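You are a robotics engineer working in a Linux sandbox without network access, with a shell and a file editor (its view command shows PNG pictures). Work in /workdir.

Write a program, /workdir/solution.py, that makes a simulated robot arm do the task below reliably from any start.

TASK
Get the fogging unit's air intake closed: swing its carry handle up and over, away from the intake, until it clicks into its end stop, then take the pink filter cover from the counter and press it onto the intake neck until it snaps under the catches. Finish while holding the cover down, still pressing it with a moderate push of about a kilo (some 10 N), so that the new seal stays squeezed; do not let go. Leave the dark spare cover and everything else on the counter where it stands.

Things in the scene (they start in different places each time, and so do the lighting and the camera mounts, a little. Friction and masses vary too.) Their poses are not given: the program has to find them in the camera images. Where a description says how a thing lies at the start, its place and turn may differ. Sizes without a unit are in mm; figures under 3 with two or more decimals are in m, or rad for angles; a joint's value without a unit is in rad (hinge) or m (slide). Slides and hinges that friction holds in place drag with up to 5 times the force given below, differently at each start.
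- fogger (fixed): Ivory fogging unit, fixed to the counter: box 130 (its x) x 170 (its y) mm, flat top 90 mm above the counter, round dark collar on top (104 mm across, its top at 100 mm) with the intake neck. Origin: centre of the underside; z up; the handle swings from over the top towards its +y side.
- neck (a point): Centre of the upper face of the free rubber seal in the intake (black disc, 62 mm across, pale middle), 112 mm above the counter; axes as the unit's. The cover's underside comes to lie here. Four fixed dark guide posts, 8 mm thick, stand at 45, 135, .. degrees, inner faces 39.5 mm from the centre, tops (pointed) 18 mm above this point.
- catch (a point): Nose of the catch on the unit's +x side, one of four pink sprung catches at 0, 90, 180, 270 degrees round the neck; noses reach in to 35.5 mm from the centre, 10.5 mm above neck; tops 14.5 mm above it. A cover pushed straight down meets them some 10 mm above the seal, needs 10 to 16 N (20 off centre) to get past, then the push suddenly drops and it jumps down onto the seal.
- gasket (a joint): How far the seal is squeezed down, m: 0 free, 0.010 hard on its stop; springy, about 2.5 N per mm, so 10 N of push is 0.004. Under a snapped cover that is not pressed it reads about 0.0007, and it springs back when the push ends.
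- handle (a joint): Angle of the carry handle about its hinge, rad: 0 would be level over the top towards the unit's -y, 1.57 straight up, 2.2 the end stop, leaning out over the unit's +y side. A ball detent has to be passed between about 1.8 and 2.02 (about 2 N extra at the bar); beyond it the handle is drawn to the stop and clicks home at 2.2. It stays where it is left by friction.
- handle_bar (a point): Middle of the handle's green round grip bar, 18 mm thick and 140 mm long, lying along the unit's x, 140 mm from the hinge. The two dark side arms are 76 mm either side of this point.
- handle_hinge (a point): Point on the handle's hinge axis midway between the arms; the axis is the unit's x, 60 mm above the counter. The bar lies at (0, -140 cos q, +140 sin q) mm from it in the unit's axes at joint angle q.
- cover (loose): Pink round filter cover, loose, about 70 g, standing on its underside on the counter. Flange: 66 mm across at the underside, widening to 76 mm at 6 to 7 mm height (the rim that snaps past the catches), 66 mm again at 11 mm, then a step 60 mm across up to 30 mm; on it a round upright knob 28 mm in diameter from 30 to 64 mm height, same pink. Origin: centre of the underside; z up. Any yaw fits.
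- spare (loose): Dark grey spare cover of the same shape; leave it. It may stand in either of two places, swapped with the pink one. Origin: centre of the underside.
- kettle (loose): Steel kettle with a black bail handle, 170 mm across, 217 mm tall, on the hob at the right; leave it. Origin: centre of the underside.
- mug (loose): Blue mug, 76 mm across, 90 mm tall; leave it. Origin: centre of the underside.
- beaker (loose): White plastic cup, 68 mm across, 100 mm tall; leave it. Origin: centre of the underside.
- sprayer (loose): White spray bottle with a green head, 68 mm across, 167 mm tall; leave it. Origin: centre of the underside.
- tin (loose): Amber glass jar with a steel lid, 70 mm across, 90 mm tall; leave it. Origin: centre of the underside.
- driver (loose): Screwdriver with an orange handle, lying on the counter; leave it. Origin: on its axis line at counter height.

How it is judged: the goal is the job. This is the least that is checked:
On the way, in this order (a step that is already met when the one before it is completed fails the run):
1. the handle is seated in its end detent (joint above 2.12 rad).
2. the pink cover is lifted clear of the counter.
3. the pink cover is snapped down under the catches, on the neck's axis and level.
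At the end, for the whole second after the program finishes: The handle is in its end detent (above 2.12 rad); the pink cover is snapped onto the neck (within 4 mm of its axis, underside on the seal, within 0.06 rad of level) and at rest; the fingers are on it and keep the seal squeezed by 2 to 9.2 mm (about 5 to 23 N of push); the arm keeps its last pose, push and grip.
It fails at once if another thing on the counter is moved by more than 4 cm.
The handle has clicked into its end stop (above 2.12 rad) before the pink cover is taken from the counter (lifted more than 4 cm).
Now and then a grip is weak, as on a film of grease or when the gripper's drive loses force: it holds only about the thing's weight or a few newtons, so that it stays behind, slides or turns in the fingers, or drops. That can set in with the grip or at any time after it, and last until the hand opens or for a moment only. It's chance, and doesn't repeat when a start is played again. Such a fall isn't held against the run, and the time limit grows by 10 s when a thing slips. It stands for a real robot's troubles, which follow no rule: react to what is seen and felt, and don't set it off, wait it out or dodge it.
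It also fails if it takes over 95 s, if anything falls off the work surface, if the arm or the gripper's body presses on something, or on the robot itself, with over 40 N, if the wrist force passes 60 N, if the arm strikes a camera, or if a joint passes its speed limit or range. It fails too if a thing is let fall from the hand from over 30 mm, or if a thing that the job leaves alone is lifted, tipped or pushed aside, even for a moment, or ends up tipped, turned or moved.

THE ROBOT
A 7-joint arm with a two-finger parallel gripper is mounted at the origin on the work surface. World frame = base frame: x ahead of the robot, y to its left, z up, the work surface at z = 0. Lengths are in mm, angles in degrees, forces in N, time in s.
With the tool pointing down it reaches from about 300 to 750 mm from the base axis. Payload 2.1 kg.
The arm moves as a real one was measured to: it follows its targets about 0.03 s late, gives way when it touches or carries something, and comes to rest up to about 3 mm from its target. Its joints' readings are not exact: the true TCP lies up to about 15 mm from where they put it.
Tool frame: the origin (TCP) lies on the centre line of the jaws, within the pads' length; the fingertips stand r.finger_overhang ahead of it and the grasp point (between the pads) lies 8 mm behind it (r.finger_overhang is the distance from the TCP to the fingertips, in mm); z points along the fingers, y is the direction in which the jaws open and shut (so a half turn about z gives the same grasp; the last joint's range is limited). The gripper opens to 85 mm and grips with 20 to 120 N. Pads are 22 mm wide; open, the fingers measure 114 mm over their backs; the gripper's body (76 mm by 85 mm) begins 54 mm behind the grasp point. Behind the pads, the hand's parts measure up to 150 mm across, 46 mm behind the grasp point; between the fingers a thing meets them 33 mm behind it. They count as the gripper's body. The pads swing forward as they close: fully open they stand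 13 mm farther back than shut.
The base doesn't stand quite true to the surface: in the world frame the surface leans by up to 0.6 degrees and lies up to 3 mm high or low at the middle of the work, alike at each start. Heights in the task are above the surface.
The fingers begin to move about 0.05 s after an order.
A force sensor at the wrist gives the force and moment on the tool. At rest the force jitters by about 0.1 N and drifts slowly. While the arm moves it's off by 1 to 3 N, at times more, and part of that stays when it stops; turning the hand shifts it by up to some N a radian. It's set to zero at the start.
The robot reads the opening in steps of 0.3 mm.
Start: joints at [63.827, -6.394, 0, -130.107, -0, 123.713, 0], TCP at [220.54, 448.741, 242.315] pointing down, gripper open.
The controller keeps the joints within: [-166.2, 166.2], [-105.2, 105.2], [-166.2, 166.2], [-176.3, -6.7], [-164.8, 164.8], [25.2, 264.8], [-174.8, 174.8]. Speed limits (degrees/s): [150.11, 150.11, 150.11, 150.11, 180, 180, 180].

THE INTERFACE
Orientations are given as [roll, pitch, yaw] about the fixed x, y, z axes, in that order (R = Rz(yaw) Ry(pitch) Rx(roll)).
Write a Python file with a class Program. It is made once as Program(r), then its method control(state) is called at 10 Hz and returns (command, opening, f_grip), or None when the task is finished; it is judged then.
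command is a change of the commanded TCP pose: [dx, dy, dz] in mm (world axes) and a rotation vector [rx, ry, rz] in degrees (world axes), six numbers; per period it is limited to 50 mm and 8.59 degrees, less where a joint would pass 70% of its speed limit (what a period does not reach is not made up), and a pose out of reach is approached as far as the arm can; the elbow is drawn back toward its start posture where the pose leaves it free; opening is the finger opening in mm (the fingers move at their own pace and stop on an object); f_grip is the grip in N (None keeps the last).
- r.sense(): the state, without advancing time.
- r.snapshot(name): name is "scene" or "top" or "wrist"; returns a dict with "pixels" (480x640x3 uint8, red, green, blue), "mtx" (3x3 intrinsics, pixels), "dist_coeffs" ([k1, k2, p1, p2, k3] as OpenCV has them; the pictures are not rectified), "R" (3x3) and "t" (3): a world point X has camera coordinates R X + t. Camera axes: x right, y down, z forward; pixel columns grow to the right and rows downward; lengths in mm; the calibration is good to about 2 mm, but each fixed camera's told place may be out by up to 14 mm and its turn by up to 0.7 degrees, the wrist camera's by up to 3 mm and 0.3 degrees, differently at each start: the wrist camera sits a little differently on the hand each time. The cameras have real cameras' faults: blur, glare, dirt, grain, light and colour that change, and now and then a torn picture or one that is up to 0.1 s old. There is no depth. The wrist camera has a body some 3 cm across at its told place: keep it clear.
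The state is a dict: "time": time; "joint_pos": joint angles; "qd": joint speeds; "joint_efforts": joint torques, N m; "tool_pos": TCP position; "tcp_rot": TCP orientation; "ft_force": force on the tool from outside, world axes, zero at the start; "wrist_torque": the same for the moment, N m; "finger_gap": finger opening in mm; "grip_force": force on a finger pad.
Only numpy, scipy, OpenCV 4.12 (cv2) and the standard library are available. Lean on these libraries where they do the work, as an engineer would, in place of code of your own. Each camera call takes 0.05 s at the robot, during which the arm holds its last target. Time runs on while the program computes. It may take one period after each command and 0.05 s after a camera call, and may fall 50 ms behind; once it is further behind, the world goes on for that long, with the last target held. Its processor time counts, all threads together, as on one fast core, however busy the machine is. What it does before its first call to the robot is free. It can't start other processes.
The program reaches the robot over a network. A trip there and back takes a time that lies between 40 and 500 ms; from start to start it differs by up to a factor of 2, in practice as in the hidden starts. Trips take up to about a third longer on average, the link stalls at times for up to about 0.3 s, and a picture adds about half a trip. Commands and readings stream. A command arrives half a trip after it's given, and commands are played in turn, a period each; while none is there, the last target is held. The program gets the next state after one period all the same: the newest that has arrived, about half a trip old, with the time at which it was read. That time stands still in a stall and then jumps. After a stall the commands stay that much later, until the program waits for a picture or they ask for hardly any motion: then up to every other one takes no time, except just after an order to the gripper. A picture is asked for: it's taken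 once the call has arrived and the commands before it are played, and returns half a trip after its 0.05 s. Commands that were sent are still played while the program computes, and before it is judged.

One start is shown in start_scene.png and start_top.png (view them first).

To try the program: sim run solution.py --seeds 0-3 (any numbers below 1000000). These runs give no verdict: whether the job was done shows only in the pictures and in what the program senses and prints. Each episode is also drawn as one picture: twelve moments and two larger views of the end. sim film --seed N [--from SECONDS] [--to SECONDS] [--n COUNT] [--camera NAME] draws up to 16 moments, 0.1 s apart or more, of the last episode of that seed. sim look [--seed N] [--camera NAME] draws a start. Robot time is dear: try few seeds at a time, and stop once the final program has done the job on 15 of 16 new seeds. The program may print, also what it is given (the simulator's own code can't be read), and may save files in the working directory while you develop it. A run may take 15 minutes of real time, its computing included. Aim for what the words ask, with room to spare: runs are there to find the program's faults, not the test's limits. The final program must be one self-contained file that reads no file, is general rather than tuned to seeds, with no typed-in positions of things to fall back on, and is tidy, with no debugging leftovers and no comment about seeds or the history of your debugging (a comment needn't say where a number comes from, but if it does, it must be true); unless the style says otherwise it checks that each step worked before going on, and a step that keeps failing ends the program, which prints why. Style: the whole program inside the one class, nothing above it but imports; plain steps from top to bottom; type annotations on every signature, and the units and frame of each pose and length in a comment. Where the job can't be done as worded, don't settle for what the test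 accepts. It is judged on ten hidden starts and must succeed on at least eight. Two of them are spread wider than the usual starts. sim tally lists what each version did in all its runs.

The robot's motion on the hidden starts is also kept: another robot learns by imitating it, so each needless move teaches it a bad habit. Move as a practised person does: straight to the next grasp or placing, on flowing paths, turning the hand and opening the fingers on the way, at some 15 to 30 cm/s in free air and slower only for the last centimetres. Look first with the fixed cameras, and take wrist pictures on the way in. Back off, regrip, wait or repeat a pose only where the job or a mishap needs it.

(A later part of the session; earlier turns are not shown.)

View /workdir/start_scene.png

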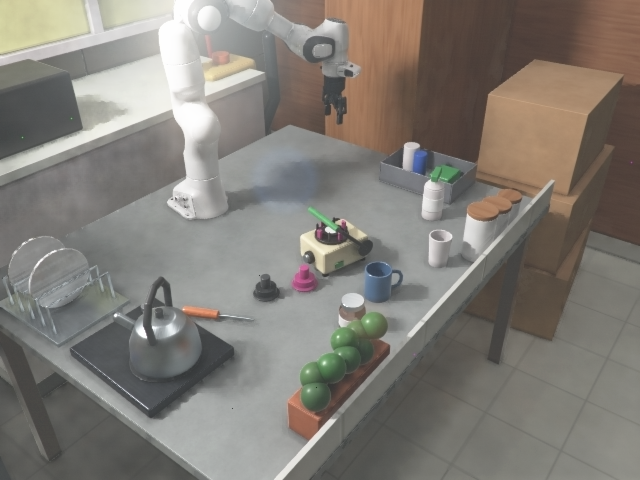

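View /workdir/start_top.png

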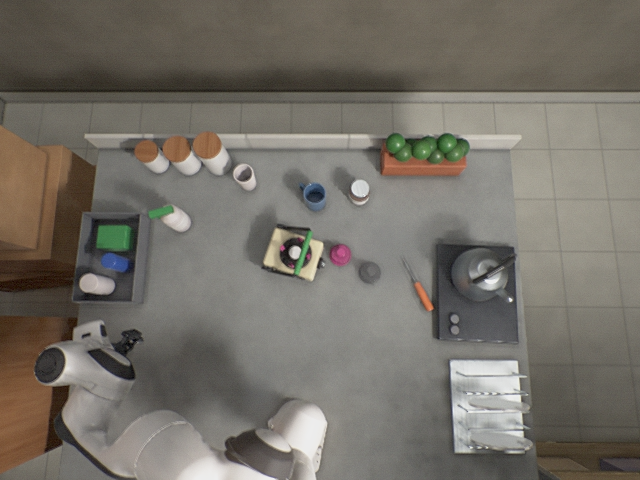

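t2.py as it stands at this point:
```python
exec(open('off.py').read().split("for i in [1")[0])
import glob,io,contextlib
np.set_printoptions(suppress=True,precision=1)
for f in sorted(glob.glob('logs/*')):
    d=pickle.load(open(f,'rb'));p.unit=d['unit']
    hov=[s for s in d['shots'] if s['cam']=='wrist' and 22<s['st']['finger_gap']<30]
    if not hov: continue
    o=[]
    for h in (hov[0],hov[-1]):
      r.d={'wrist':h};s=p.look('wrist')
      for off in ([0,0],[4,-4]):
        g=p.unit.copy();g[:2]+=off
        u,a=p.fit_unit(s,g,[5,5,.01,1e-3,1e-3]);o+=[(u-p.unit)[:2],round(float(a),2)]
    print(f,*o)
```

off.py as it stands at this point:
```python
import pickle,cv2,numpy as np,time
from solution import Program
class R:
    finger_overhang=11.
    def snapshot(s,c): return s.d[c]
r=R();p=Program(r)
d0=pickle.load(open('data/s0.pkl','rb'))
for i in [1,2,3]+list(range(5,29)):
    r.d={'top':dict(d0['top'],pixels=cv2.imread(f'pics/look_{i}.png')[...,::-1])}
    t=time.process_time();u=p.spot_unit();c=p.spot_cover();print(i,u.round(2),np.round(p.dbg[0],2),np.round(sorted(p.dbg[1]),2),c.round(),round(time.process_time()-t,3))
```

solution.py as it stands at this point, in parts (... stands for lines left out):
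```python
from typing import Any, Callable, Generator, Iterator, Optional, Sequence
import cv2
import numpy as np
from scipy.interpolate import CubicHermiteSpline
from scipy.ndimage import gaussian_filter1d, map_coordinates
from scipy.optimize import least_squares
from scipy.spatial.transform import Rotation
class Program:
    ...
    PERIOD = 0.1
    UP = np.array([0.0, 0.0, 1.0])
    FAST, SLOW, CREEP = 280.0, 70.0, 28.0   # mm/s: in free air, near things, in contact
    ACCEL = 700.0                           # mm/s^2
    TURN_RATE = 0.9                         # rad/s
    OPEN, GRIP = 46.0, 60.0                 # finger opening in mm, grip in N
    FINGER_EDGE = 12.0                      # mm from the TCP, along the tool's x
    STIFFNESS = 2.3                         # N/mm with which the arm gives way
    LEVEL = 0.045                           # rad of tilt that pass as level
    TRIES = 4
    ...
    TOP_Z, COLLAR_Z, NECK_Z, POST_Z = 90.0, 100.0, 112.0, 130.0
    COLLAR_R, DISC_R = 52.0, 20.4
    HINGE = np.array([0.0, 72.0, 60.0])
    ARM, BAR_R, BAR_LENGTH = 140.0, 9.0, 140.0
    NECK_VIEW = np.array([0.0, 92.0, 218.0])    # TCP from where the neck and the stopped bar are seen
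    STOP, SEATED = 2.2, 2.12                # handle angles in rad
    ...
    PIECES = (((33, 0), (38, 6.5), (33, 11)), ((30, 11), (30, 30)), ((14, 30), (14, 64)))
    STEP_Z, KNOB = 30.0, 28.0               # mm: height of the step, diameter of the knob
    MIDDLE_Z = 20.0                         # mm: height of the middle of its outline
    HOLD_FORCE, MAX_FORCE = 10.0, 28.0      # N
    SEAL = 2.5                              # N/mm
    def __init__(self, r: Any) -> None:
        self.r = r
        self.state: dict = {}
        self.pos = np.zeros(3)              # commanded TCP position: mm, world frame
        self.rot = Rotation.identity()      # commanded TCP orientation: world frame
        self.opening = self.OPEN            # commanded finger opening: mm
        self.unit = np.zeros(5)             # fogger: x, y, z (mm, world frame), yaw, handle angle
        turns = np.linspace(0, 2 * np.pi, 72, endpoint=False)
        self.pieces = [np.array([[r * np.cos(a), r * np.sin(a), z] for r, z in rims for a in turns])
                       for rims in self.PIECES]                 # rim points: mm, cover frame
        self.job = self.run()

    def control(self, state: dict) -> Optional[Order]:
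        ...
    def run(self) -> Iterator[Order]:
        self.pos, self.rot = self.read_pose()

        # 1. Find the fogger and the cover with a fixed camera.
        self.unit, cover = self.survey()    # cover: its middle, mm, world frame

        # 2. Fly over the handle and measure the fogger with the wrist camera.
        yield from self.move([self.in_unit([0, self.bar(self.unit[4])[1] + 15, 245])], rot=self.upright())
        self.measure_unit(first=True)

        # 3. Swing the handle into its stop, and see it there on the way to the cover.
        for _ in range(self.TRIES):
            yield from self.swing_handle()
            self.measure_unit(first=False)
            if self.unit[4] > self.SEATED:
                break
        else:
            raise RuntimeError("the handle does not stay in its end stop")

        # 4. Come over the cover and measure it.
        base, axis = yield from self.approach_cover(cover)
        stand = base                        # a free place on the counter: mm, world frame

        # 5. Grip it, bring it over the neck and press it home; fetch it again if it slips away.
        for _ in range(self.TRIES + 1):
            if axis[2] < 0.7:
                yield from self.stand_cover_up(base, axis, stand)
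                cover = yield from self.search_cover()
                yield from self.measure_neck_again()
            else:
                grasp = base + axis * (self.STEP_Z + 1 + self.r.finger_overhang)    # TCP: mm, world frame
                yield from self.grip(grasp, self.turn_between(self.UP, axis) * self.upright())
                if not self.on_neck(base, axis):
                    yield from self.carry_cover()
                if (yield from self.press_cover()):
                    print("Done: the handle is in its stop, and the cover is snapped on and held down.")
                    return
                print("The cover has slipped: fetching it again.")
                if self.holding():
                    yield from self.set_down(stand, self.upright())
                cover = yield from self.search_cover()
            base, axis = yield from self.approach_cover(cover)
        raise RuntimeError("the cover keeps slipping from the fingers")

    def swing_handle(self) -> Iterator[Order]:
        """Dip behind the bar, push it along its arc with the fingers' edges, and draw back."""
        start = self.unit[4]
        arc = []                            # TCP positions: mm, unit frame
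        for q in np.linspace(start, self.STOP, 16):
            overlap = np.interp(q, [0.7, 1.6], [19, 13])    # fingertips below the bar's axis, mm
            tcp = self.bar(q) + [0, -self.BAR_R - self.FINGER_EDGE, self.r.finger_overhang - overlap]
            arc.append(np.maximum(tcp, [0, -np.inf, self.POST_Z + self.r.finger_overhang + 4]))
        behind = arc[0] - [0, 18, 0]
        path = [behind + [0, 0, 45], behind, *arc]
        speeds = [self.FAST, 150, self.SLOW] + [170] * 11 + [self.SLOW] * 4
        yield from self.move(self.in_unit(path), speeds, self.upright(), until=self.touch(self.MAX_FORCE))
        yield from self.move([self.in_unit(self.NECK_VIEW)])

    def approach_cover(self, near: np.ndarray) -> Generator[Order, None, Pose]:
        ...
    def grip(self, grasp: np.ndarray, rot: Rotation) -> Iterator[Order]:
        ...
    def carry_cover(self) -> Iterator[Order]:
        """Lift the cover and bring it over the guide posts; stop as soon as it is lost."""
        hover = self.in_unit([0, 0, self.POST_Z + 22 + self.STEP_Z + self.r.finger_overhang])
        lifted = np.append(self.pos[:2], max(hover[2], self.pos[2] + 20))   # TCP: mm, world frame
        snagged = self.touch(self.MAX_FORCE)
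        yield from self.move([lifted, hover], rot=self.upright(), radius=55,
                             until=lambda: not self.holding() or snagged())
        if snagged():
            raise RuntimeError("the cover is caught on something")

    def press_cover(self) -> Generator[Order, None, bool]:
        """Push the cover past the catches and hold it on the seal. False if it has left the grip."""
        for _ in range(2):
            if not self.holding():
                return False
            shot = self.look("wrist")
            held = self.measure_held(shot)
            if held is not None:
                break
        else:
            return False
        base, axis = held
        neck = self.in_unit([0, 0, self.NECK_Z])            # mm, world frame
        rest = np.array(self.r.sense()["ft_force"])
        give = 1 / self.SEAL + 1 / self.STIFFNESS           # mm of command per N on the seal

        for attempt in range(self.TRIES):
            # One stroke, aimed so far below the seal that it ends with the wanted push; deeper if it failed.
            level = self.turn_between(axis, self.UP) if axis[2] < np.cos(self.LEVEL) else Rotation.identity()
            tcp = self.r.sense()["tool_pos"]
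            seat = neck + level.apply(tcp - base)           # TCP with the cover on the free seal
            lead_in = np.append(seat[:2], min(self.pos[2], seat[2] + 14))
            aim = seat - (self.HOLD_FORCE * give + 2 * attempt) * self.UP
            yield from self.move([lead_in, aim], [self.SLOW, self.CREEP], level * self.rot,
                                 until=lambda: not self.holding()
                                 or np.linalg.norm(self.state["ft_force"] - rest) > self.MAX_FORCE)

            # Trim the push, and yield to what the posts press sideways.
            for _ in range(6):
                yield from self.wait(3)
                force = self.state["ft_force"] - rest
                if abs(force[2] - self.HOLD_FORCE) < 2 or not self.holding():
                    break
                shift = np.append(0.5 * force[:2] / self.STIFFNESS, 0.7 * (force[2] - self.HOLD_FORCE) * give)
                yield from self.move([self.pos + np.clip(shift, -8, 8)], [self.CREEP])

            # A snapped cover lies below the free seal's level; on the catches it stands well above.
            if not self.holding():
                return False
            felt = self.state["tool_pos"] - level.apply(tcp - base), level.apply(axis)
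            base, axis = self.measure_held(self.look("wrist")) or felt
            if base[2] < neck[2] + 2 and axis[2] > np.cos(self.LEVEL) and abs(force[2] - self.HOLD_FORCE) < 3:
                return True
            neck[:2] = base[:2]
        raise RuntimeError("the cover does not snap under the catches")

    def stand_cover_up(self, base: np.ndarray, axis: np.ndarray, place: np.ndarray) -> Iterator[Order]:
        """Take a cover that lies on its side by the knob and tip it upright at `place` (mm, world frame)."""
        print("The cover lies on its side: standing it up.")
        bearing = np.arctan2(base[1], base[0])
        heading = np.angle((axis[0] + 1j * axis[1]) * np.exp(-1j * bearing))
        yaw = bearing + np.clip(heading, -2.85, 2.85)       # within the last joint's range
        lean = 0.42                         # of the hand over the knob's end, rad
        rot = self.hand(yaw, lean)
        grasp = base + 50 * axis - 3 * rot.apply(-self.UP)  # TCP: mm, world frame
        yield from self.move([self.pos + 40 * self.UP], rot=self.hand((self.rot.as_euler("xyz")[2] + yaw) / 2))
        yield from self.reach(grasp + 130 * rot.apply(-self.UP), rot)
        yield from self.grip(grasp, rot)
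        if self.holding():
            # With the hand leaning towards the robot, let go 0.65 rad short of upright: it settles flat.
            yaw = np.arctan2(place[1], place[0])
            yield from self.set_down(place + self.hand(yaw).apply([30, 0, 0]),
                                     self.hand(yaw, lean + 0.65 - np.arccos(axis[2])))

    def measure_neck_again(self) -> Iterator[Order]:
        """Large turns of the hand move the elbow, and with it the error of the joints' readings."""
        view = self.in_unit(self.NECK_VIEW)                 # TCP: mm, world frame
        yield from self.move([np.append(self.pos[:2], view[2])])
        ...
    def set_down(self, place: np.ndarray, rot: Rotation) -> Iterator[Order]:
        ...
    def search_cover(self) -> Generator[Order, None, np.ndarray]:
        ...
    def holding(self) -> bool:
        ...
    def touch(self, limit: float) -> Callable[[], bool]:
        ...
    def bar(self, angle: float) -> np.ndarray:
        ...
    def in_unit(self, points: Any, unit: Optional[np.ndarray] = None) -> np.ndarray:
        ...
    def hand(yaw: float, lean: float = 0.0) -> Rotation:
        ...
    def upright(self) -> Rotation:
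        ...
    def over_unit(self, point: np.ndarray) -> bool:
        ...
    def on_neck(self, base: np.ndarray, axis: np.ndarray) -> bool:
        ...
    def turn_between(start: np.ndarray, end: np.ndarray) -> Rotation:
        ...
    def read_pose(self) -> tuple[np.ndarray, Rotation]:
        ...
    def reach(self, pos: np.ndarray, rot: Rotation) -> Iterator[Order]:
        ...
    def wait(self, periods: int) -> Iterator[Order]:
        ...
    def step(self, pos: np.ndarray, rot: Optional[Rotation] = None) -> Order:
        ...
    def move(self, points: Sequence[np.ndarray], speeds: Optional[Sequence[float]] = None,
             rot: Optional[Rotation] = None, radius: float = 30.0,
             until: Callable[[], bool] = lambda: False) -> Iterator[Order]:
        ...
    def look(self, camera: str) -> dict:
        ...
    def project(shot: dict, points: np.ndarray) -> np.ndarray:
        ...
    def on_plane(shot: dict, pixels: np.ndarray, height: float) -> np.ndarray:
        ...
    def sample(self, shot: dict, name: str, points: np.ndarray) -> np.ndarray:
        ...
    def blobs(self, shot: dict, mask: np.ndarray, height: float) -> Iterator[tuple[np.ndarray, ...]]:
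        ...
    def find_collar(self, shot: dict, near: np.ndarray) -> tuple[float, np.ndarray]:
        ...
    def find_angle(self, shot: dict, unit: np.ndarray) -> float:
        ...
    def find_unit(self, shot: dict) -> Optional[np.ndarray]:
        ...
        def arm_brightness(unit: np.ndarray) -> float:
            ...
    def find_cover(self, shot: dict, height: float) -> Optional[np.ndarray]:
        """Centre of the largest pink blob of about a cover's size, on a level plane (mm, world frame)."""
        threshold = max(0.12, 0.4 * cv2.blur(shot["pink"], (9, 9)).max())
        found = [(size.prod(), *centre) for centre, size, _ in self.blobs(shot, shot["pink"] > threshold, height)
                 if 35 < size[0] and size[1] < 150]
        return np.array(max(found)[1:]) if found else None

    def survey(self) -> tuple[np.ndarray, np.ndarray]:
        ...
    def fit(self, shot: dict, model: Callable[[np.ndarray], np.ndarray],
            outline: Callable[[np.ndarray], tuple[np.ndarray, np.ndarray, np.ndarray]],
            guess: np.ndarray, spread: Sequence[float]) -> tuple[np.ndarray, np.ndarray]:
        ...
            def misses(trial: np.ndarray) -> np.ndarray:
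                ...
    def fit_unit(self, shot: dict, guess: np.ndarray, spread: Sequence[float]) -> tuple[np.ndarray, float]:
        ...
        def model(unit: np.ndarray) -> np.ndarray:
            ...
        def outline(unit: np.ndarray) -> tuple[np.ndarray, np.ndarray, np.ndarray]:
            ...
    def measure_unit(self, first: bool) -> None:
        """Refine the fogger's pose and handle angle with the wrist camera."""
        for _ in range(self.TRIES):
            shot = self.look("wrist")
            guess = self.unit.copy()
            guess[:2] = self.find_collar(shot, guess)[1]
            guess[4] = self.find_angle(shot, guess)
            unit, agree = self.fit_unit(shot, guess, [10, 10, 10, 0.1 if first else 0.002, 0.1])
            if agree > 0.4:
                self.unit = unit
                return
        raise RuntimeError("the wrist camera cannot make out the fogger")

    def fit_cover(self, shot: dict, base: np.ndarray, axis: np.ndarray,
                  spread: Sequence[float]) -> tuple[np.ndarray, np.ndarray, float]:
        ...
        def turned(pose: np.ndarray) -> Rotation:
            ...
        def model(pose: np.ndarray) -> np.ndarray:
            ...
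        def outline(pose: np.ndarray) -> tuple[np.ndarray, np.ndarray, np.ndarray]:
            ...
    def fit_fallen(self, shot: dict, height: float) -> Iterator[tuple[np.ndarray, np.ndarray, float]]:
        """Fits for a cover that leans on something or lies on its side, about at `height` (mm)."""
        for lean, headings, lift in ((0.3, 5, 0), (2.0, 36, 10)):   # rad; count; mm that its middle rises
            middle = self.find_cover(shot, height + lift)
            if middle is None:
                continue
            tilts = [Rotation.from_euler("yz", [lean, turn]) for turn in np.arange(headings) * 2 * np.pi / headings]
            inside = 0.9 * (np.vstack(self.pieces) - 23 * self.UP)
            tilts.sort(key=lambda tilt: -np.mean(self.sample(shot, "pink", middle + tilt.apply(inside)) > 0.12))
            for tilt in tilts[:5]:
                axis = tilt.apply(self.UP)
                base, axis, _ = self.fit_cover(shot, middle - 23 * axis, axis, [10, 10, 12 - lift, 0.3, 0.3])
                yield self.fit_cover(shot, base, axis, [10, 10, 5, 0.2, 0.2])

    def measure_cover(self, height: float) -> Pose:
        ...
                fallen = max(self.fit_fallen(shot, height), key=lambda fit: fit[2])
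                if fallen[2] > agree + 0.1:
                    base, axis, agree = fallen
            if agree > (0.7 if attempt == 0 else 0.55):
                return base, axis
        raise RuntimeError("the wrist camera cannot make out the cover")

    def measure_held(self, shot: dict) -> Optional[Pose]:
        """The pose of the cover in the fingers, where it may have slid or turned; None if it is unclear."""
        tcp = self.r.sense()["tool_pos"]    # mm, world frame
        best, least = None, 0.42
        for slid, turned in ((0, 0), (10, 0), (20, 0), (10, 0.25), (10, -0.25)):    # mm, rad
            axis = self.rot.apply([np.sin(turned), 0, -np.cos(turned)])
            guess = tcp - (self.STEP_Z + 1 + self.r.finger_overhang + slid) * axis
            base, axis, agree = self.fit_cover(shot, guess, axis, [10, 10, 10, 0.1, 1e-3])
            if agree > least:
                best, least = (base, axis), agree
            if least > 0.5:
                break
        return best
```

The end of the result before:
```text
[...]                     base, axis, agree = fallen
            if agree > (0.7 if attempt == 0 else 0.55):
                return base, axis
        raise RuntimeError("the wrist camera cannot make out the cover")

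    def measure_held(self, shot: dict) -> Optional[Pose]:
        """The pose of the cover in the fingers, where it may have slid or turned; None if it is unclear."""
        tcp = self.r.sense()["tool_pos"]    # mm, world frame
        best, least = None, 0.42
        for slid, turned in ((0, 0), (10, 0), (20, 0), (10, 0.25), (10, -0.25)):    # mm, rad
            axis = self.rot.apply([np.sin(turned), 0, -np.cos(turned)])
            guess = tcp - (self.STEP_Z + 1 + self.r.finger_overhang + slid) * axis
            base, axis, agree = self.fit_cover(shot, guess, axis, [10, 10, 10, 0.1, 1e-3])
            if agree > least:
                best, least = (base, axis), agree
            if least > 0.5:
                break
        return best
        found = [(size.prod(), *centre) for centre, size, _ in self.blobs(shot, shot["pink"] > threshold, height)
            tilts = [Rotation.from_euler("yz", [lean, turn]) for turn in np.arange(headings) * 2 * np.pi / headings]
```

```bash
cd /workdir; python3 - <<'E'
s=open('solution.py').read()
def rep(a,b):
    global s
    assert a in s,a
    s=s.replace(a,b)
rep("2.2, 2.12 ","2.2, 2.15 ")
rep('''lean + 0.65 - np.arccos(axis[2])))
''','''lean + 0.65 - np.arccos(axis[2])))
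        else:
            self.opening = self.OPEN
            yield from self.move([above])
            yield from self.reach(above, self.hand(bearing))
''')
rep('''        yield from self.move([self.pos + 40 * self.UP], rot=self.hand((self.rot.as_euler("xyz")[2] + yaw) / 2))
        yield from self.reach(grasp + 130 * rot.apply(-self.UP), rot)
''','''        above = grasp + 130 * rot.apply(-self.UP)           # TCP: mm, world frame
        halfway = self.hand((self.rot.as_euler("xyz")[2] + yaw) / 2)
        yield from self.move([self.pos + 40 * self.UP], rot=halfway)
        yield from self.reach(above, rot)
''')
rep('''                    print("Done: the handle is in its stop, and the cover is snapped on and held down.")
''','')
rep('''< 3:
                return True''','''< 3:
                print(f"Done: handle at {self.unit[4]:.2f} rad, cover {neck[2] - base[2]:.1f} mm "
                      f"into the seal, held down with {force[2]:.1f} N.")
                return True''')
rep('''            shot = self.look("wrist")
            held = self.measure_held(shot)
''','''            held = self.measure_held()
''')
rep('self.measure_held(self.look("wrist"))','self.measure_held()')
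rep('''measure_held(self, shot: dict) ->''','measure_held(self) ->')
rep('''if it is unclear."""
''','''if it is unclear."""
        shot = self.look("wrist")
''')
rep('''        found = [(size.prod(), *centre) for centre, size, _ in self.blobs(shot, shot["pink"] > threshold, height)
                 if 35''','''        blobs = self.blobs(shot, shot["pink"] > threshold, height)
        found = [(size.prod(), *centre) for centre, size, _ in blobs if 35''')
rep('''            tilts = [Rotation.from_euler("yz", [lean, turn]) for turn in np.arange(headings) * 2 * np.pi / headings]''','''            tilts = [Rotation.from_euler("yz", [lean, 2 * np.pi * i / headings]) for i in range(headings)]''')
rep('''        yield from self.move([self.in_unit([0, self.bar(self.unit[4])[1] + 15, 245])], rot=self.upright())
''','''        view = self.in_unit([0, self.bar(self.unit[4])[1] + 15, 245])       # TCP: mm, world frame
        yield from self.move([view], rot=self.upright())
''')
rep("        behind = arc[0] - [0, 18, 0]\n","        behind = arc[0] - [0, 18, 0]        # TCP clear of the bar: mm, unit frame\n")
rep('''        hover = self.in_unit([0, 0, self.POST_Z + 22 + self.STEP_Z + self.r.finger_overhang])
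        lifted = np.append(self.pos[:2], max(hover[2], self.pos[2] + 20))   # TCP: mm, world frame
''','''        height = self.POST_Z + 22 + self.STEP_Z + self.r.finger_overhang    # TCP: mm, unit frame
        hover = self.in_unit(height * self.UP)                              # TCP: mm, world frame
        lifted = np.append(self.pos[:2], max(hover[2], self.pos[2] + 20))   # TCP: mm, world frame
''')
rep('''            seat = neck + level.apply(tcp - base)           # TCP with the cover on the free seal
''','''            # TCP positions, mm, world frame: now, with the cover on the free seal, above it and below it.
            tcp = self.r.sense()["tool_pos"]
            seat = neck + level.apply(tcp - base)
''')
rep('''identity()
            tcp = self.r.sense()["tool_pos"]
''','''identity()
''')
open('solution.py','w').write(s)
E
cat > t2.py <<'E'
exec(open('off.py').read().split("for i in [1")[0])
import glob
np.set_printoptions(suppress=True,precision=2)
for f in sorted(glob.glob('logs/*')):
    d=pickle.load(open(f,'rb'));r.d={'top':d['shots'][0]};p.unit,c=p.survey()
    r.d={'wrist':d['shots'][1]};p.measure_unit(True);r.d={'wrist':d['shots'][2]};p.measure_unit(False);print((p.unit-d['unit'])[:3],p.unit[4].round(2),end='; ')
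E
python3 t2.py; echo; (cat solution.py wrap.txt; echo "DIST=170"; cat inj.txt) > dev.py; sim run dev.py --seeds 21-21
```

```text
[-0.03  0.03  0.28] 2.25; [ 0.06 -0.07 -0.36] 2.25; [ 0.03 -0.02 -0.21] 2.19; [-0.03  0.03  0.24] 2.25; [ 0.03 -0.02 -0.18] 2.26; [0. 0. 0.] 2.24; [0. 0. 0.] 2.24; [0. 0. 0.] 2.23; [0. 0. 0.] 2.25; [0. 0. 0.] 2.24; [-0.01 -0.01 -0.04] 2.24; [ 0.01 -0.   -0.03] 2.24; [ 0.   -0.01  0.  ] 2.23; [0. 0. 0.] 2.25; [0. 0. 0.] 2.25; [0. 0. 0.] 2.21; [0. 0. 0.] 2.23; [0. 0. 0.] 2.25; [0. 0. 0.] 2.21; [0. 0. 0.] 2.23; 
seed 21: ran (20.51 s)
  peaks (forces smoothed over 0.04 s; joint_speed as a share of its limit): {'wrist_N': 9.99, 'joint_speed': 0.25}
  printed:
    The cover has slipped: fetching it again.
    Done: handle at 2.25 rad, cover 1.4 mm into the seal, held down with 9.7 N.
    logs/21201994.pkl
seed 21 drawn, picture: /workdir/pics/film_26_21.png
1 run
```

```bash
cd /workdir; for p in "130 21" "100 24"; do set -- $p; (cat solution.py wrap.txt; echo "DIST=$1"; cat inj.txt) > dev.py; sim run dev.py --seeds $2-$2; done
```

```text
seed 21: ran (21.96 s)
  peaks (forces smoothed over 0.04 s; joint_speed as a share of its limit): {'wrist_N': 11.4, 'joint_speed': 0.25}
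  printed:
    The cover has slipped: fetching it again.
    Done: handle at 2.25 rad, cover 3.1 mm into the seal, held down with 11.5 N.
    logs/21236612.pkl
seed 21 drawn, picture: /workdir/pics/film_27_21.png
1 run
seed 24: ran (51.13 s, 0.6 s of it while the program computed)
  peaks (forces smoothed over 0.04 s; joint_speed as a share of its limit): {'wrist_N': 11.46, 'joint_speed': 0.72}
  printed:
    The cover has slipped: fetching it again.
    The cover lies on its side: standing it up.
    Done: handle at 2.24 rad, cover 0.1 mm into the seal, held down with 11.0 N.
    logs/21301265.pkl
seed 24 drawn, picture: /workdir/pics/film_28_24.png
1 run
```

View /workdir/pics/film_28_24.png

```bash
cd /workdir; sim run solution.py --seeds 100-115
```

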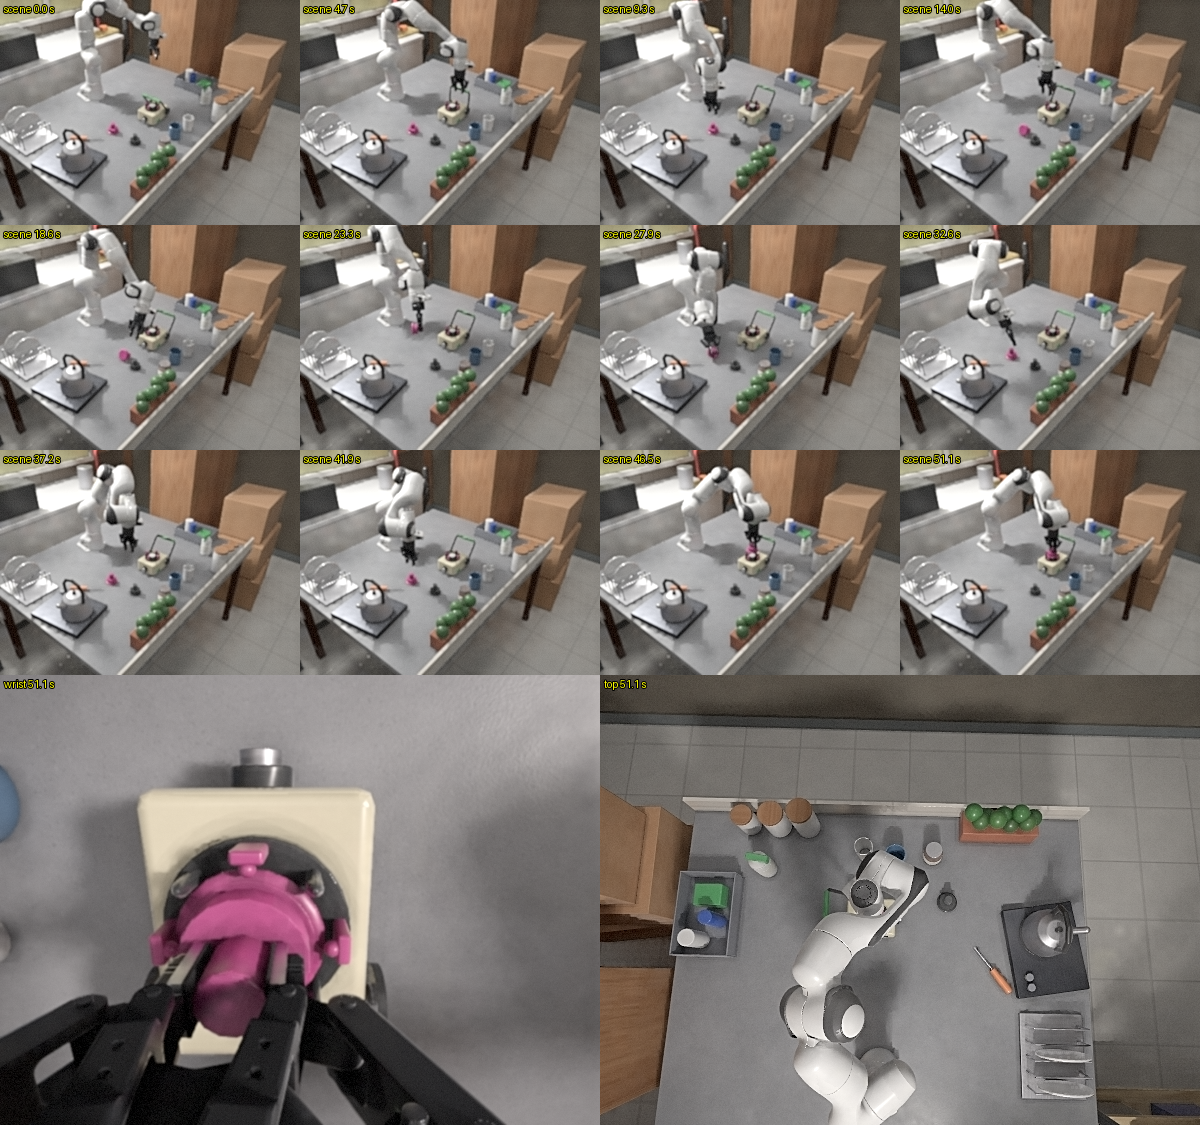

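```text
seed 100: ran (16.77 s)
  peaks (forces smoothed over 0.04 s; joint_speed as a share of its limit): {'wrist_N': 11.58, 'joint_speed': 0.33}
  printed:
    Done: handle at 2.23 rad, cover 1.6 mm into the seal, held down with 11.8 N.
seed 101: ran (17.63 s)
  peaks (forces smoothed over 0.04 s; joint_speed as a share of its limit): {'wrist_N': 12.07, 'joint_speed': 0.28}
  printed:
    Done: handle at 2.23 rad, cover 1.2 mm into the seal, held down with 11.9 N.
seed 102: ran (19.97 s)
  peaks (forces smoothed over 0.04 s; joint_speed as a share of its limit): {'wrist_N': 12.3, 'joint_speed': 0.24}
  printed:
    The cover has slipped: fetching it again.
    Done: handle at 2.22 rad, cover 3.7 mm into the seal, held down with 11.8 N.
seed 103: ran (16.97 s)
  peaks (forces smoothed over 0.04 s; joint_speed as a share of its limit): {'wrist_N': 11.16, 'joint_speed': 0.36}
  printed:
    Done: handle at 2.25 rad, cover 2.2 mm into the seal, held down with 11.7 N.
seed 104: ran (16.8 s)
  peaks (forces smoothed over 0.04 s; joint_speed as a share of its limit): {'wrist_N': 10.75, 'joint_speed': 0.29}
  printed:
    Done: handle at 2.23 rad, cover 1.9 mm into the seal, held down with 11.3 N.
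seed 105: ran (16.17 s)
  peaks (forces smoothed over 0.04 s; joint_speed as a share of its limit): {'wrist_N': 10.85, 'joint_speed': 0.28}
  printed:
    Done: handle at 2.24 rad, cover 1.7 mm into the seal, held down with 11.3 N.
seed 106: ran (16.38 s)
  peaks (forces smoothed over 0.04 s; joint_speed as a share of its limit): {'wrist_N': 10.99, 'joint_speed': 0.36}
  printed:
    Done: handle at 2.24 rad, cover 4.4 mm into the seal, held down with 11.4 N.
seed 107: ran (16.42 s)
  peaks (forces smoothed over 0.04 s; joint_speed as a share of its limit): {'wrist_N': 11.41, 'joint_speed': 0.29}
  printed:
    Done: handle at 2.23 rad, cover 3.3 mm into the seal, held down with 10.4 N.
seed 108: ran (16.62 s)
  peaks (forces smoothed over 0.04 s; joint_speed as a share of its limit): {'wrist_N': 11.05, 'joint_speed': 0.29}
  printed:
    Done: handle at 2.24 rad, cover 1.2 mm into the seal, held down with 11.5 N.
seed 109: ran (16.87 s)
  peaks (forces smoothed over 0.04 s; joint_speed as a share of its limit): {'wrist_N': 10.61, 'joint_speed': 0.28}
  printed:
    Done: handle at 2.23 rad, cover 4.2 mm into the seal, held down with 11.1 N.
seed 110: ran (18.07 s)
  peaks (forces smoothed over 0.04 s; joint_speed as a share of its limit): {'wrist_N': 11.98, 'joint_speed': 0.27}
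  printed:
    Done: handle at 2.24 rad, cover 4.1 mm into the seal, held down with 11.4 N.
seed 111: ran (17.3 s)
  peaks (forces smoothed over 0.04 s; joint_speed as a share of its limit): {'wrist_N': 11.91, 'joint_speed': 0.23}
  printed:
    Done: handle at 2.24 rad, cover 1.4 mm into the seal, held down with 11.8 N.
seed 112: ran (17.16 s)
  peaks (forces smoothed over 0.04 s; joint_speed as a share of its limit): {'wrist_N': 11.75, 'joint_speed': 0.28}
  printed:
    Done: handle at 2.25 rad, cover 1.3 mm into the seal, held down with 11.6 N.
seed 113: ran (17.12 s)
  peaks (forces smoothed over 0.04 s; joint_speed as a share of its limit): {'wrist_N': 11.53, 'joint_speed': 0.34}
  printed:
    Done: handle at 2.22 rad, cover 2.4 mm into the seal, held down with 11.6 N.
seed 114: ran (18.52 s)
  peaks (forces smoothed over 0.04 s; joint_speed as a share of its limit): {'wrist_N': 12.62, 'joint_speed': 0.25}
  printed:
    Done: handle at 2.24 rad, cover 0.6 mm into the seal, held down with 10.3 N.
seed 115: ran (16.07 s, 0.12 s of it while the program computed)
  peaks (forces smoothed over 0.04 s; joint_speed as a share of its limit): {'wrist_N': 10.6, 'joint_speed': 0.32}
  printed:
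    Done: handle at 2.24 rad, cover 1.7 mm into the seal, held down with 11.1 N.
seed 100 drawn, picture: /workdir/pics/film_44_100.png
seed 101 drawn, picture: /workdir/pics/film_44_101.png
seed 102 drawn, picture: /workdir/pics/film_44_102.png
seed 103 drawn, picture: /workdir/pics/film_44_103.png
seed 104 drawn, picture: /workdir/pics/film_44_104.png
seed 105 drawn, picture: /workdir/pics/film_44_105.png
seed 106 drawn, picture: /workdir/pics/film_44_106.png
seed 107 drawn, picture: /workdir/pics/film_44_107.png
seed 108 drawn, picture: /workdir/pics/film_44_108.png
seed 109 drawn, picture: /workdir/pics/film_44_109.png
seed 110 drawn, picture: /workdir/pics/film_44_110.png
seed 111 drawn, picture: /workdir/pics/film_44_111.png
seed 112 drawn, picture: /workdir/pics/film_44_112.png
seed 113 drawn, picture: /workdir/pics/film_44_113.png
seed 114 drawn, picture: /workdir/pics/film_44_114.png
seed 115 drawn, picture: /workdir/pics/film_44_115.png
16 run
```

```bash
cd /workdir; python3 -c "
import cv2,numpy as np
F=[cv2.imread(f'pics/film_44_{s}.png') for s in range(100,116)]
W=[f[745:1075,100:440] for f in F]
cv2.imwrite('m.png',np.vstack([np.hstack([np.clip(w*(220/np.percentile(w,97)),0,255).astype(np.uint8) for w in W[i:i+4]]) for i in range(0,16,4)]))
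P=[cv2.resize(np.hstack([f[50:200,40:280],f[500:650,940:1180]]),None,fx=1.3,fy=1.3) for f in F]
P.append(P[0]*0);P.append(P[0]*0)
cv2.imwrite('m2.png',np.vstack([np.hstack(P[i:i+3]) for i in range(0,18,3)]))"; sim tally | tail -8; grep -n "seed\|dbg" solution.py
```

View /workdir/m.png

View /workdir/m2.png

```text
version 9, dev.py: 1 runs, on seeds 23; peak wrist force 7 N, highest fall 7 mm, largest shift of a thing to be left alone 0 mm
version 10, dev.py: 1 runs, on seeds 21; peak wrist force 18 N, highest fall 63 mm, largest shift of a thing to be left alone 0 mm
version 11, dev.py: 1 runs, on seeds 22; peak wrist force 12 N, highest fall 41 mm, largest shift of a thing to be left alone 15 mm
version 12, dev.py: 1 runs, on seeds 23; peak wrist force 14 N, highest fall 7 mm, largest shift of a thing to be left alone 0 mm
version 13, dev.py: 1 runs, on seeds 21; peak wrist force 10 N, highest fall 94 mm, largest shift of a thing to be left alone 0 mm
version 14, dev.py: 1 runs, on seeds 21; peak wrist force 11 N, highest fall 38 mm, largest shift of a thing to be left alone 11 mm
version 15, dev.py: 1 runs, on seeds 24; peak wrist force 12 N, highest fall 34 mm, largest shift of a thing to be left alone 0 mm
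version 16, solution.py as it stands: 16 runs, on seeds 100-115; peak wrist force 13 N, highest fall 0 mm, largest shift of a thing to be left alone 0 mm
```

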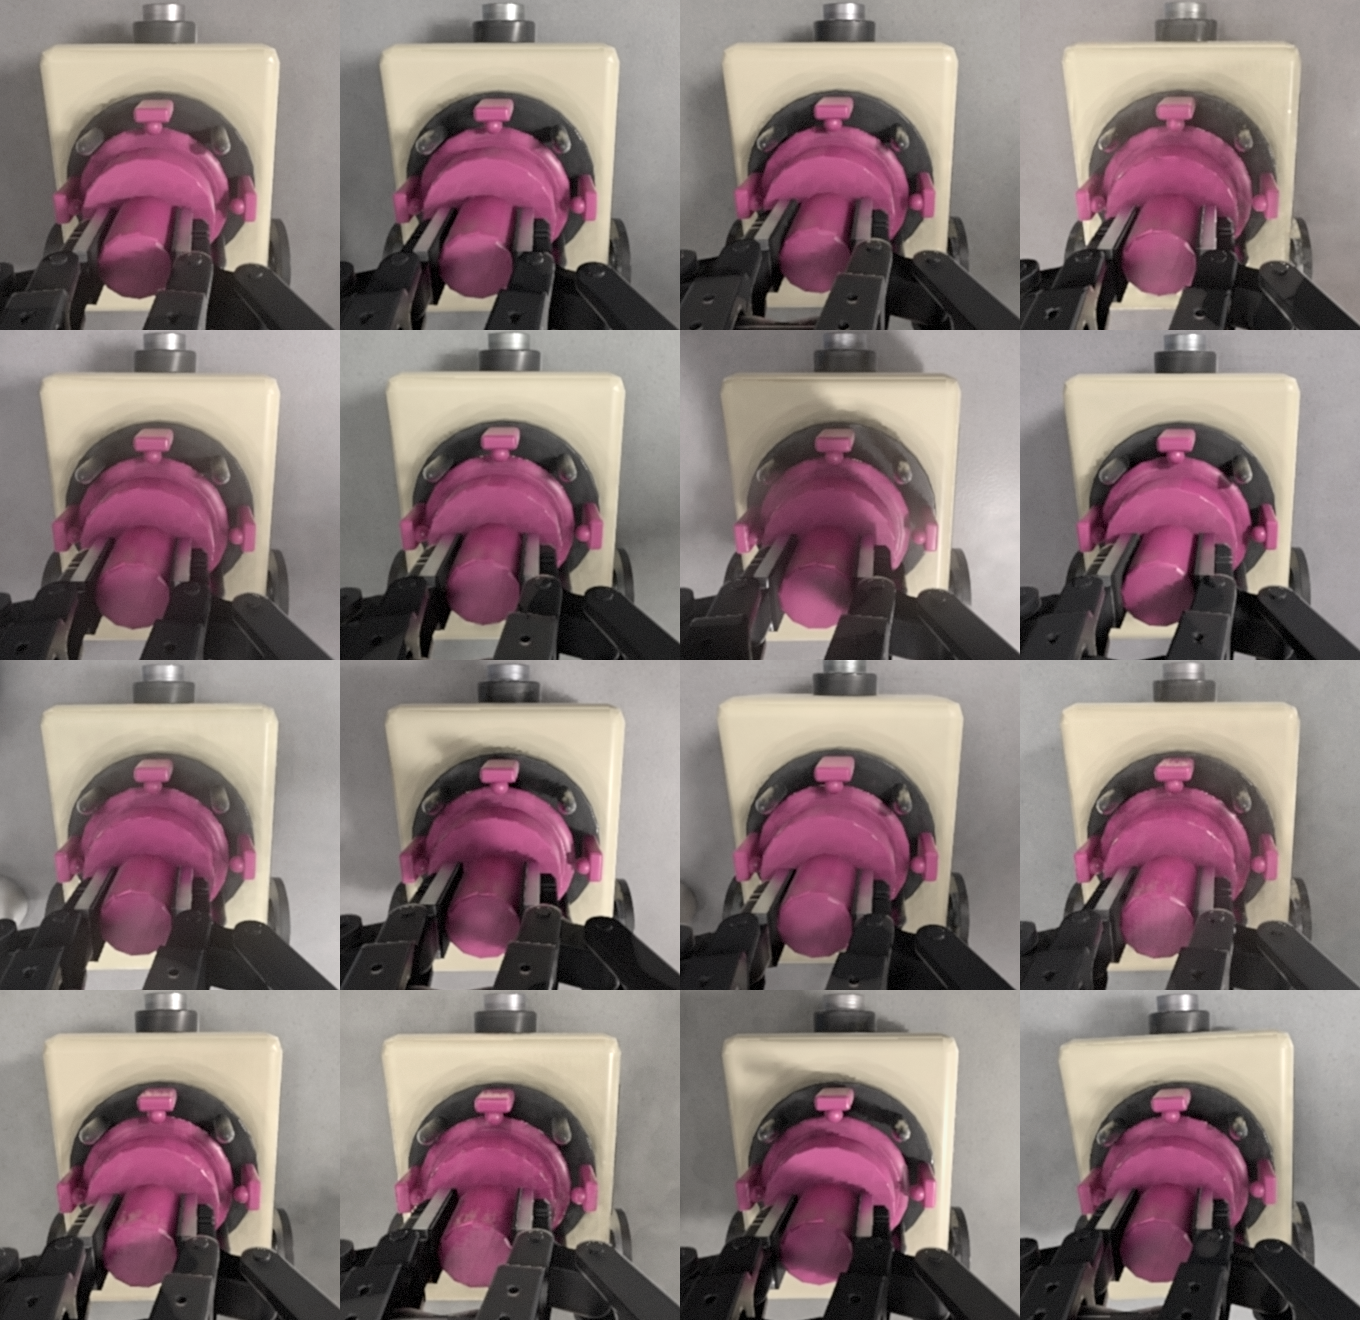

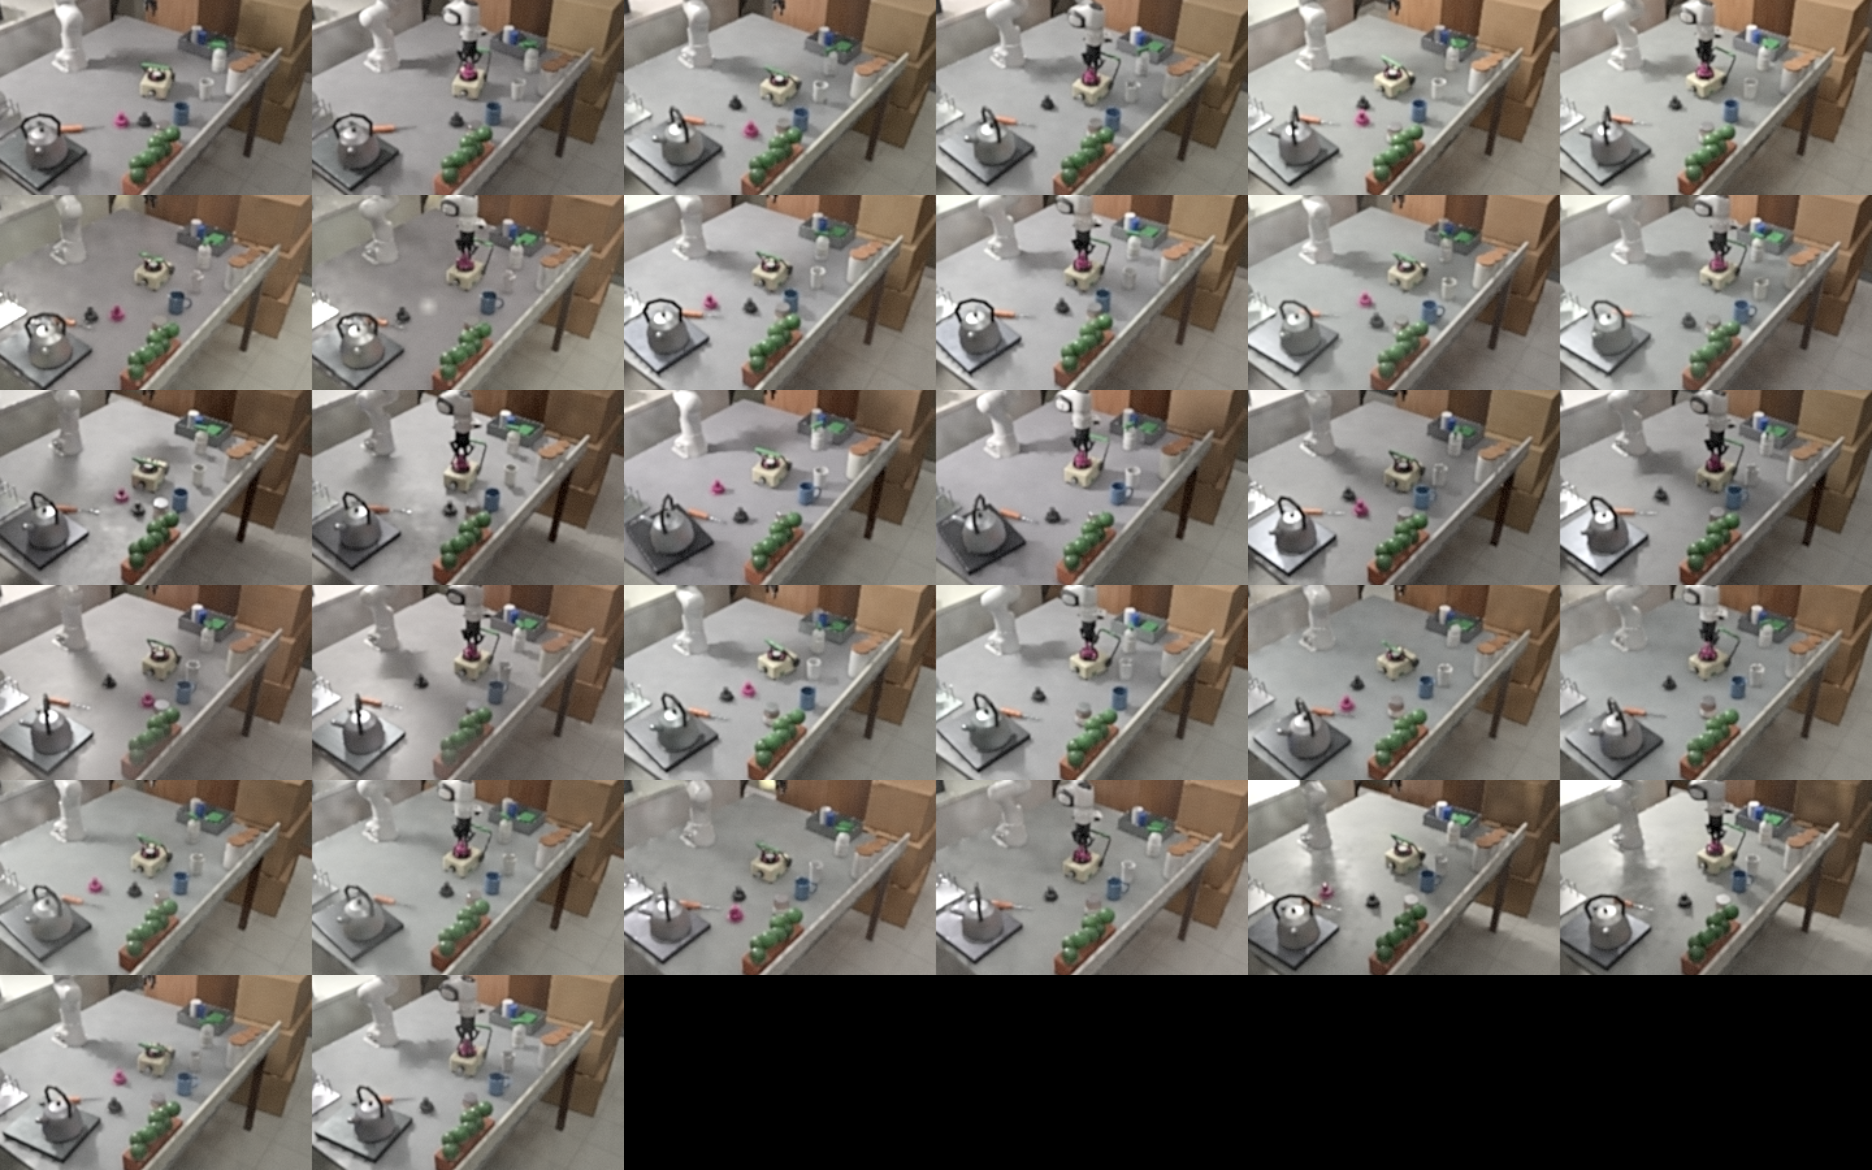

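```bash
cd /workdir; sim tally
```

```text
versions 1-4: 10 runs
version 5, dev.py: 8 runs, on seeds 6-13; peak wrist force 13 N, highest fall 0 mm, largest shift of a thing to be left alone 0 mm
version 6, dev.py: 1 runs, on seeds 20; peak wrist force 5 N, highest fall 59 mm, largest shift of a thing to be left alone 2 mm
version 7, dev.py: 1 runs, on seeds 21; peak wrist force 7 N, highest fall 63 mm, largest shift of a thing to be left alone 0 mm
version 8, dev.py: 1 runs, on seeds 22; peak wrist force 8 N, highest fall 40 mm, largest shift of a thing to be left alone 5 mm
version 9, dev.py: 1 runs, on seeds 23; peak wrist force 7 N, highest fall 7 mm, largest shift of a thing to be left alone 0 mm
version 10, dev.py: 1 runs, on seeds 21; peak wrist force 18 N, highest fall 63 mm, largest shift of a thing to be left alone 0 mm
version 11, dev.py: 1 runs, on seeds 22; peak wrist force 12 N, highest fall 41 mm, largest shift of a thing to be left alone 15 mm
version 12, dev.py: 1 runs, on seeds 23; peak wrist force 14 N, highest fall 7 mm, largest shift of a thing to be left alone 0 mm
version 13, dev.py: 1 runs, on seeds 21; peak wrist force 10 N, highest fall 94 mm, largest shift of a thing to be left alone 0 mm
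version 14, dev.py: 1 runs, on seeds 21; peak wrist force 11 N, highest fall 38 mm, largest shift of a thing to be left alone 11 mm
version 15, dev.py: 1 runs, on seeds 24; peak wrist force 12 N, highest fall 34 mm, largest shift of a thing to be left alone 0 mm
version 16, solution.py as it stands: 16 runs, on seeds 100-115; peak wrist force 13 N, highest fall 0 mm, largest shift of a thing to be left alone 0 mm
```

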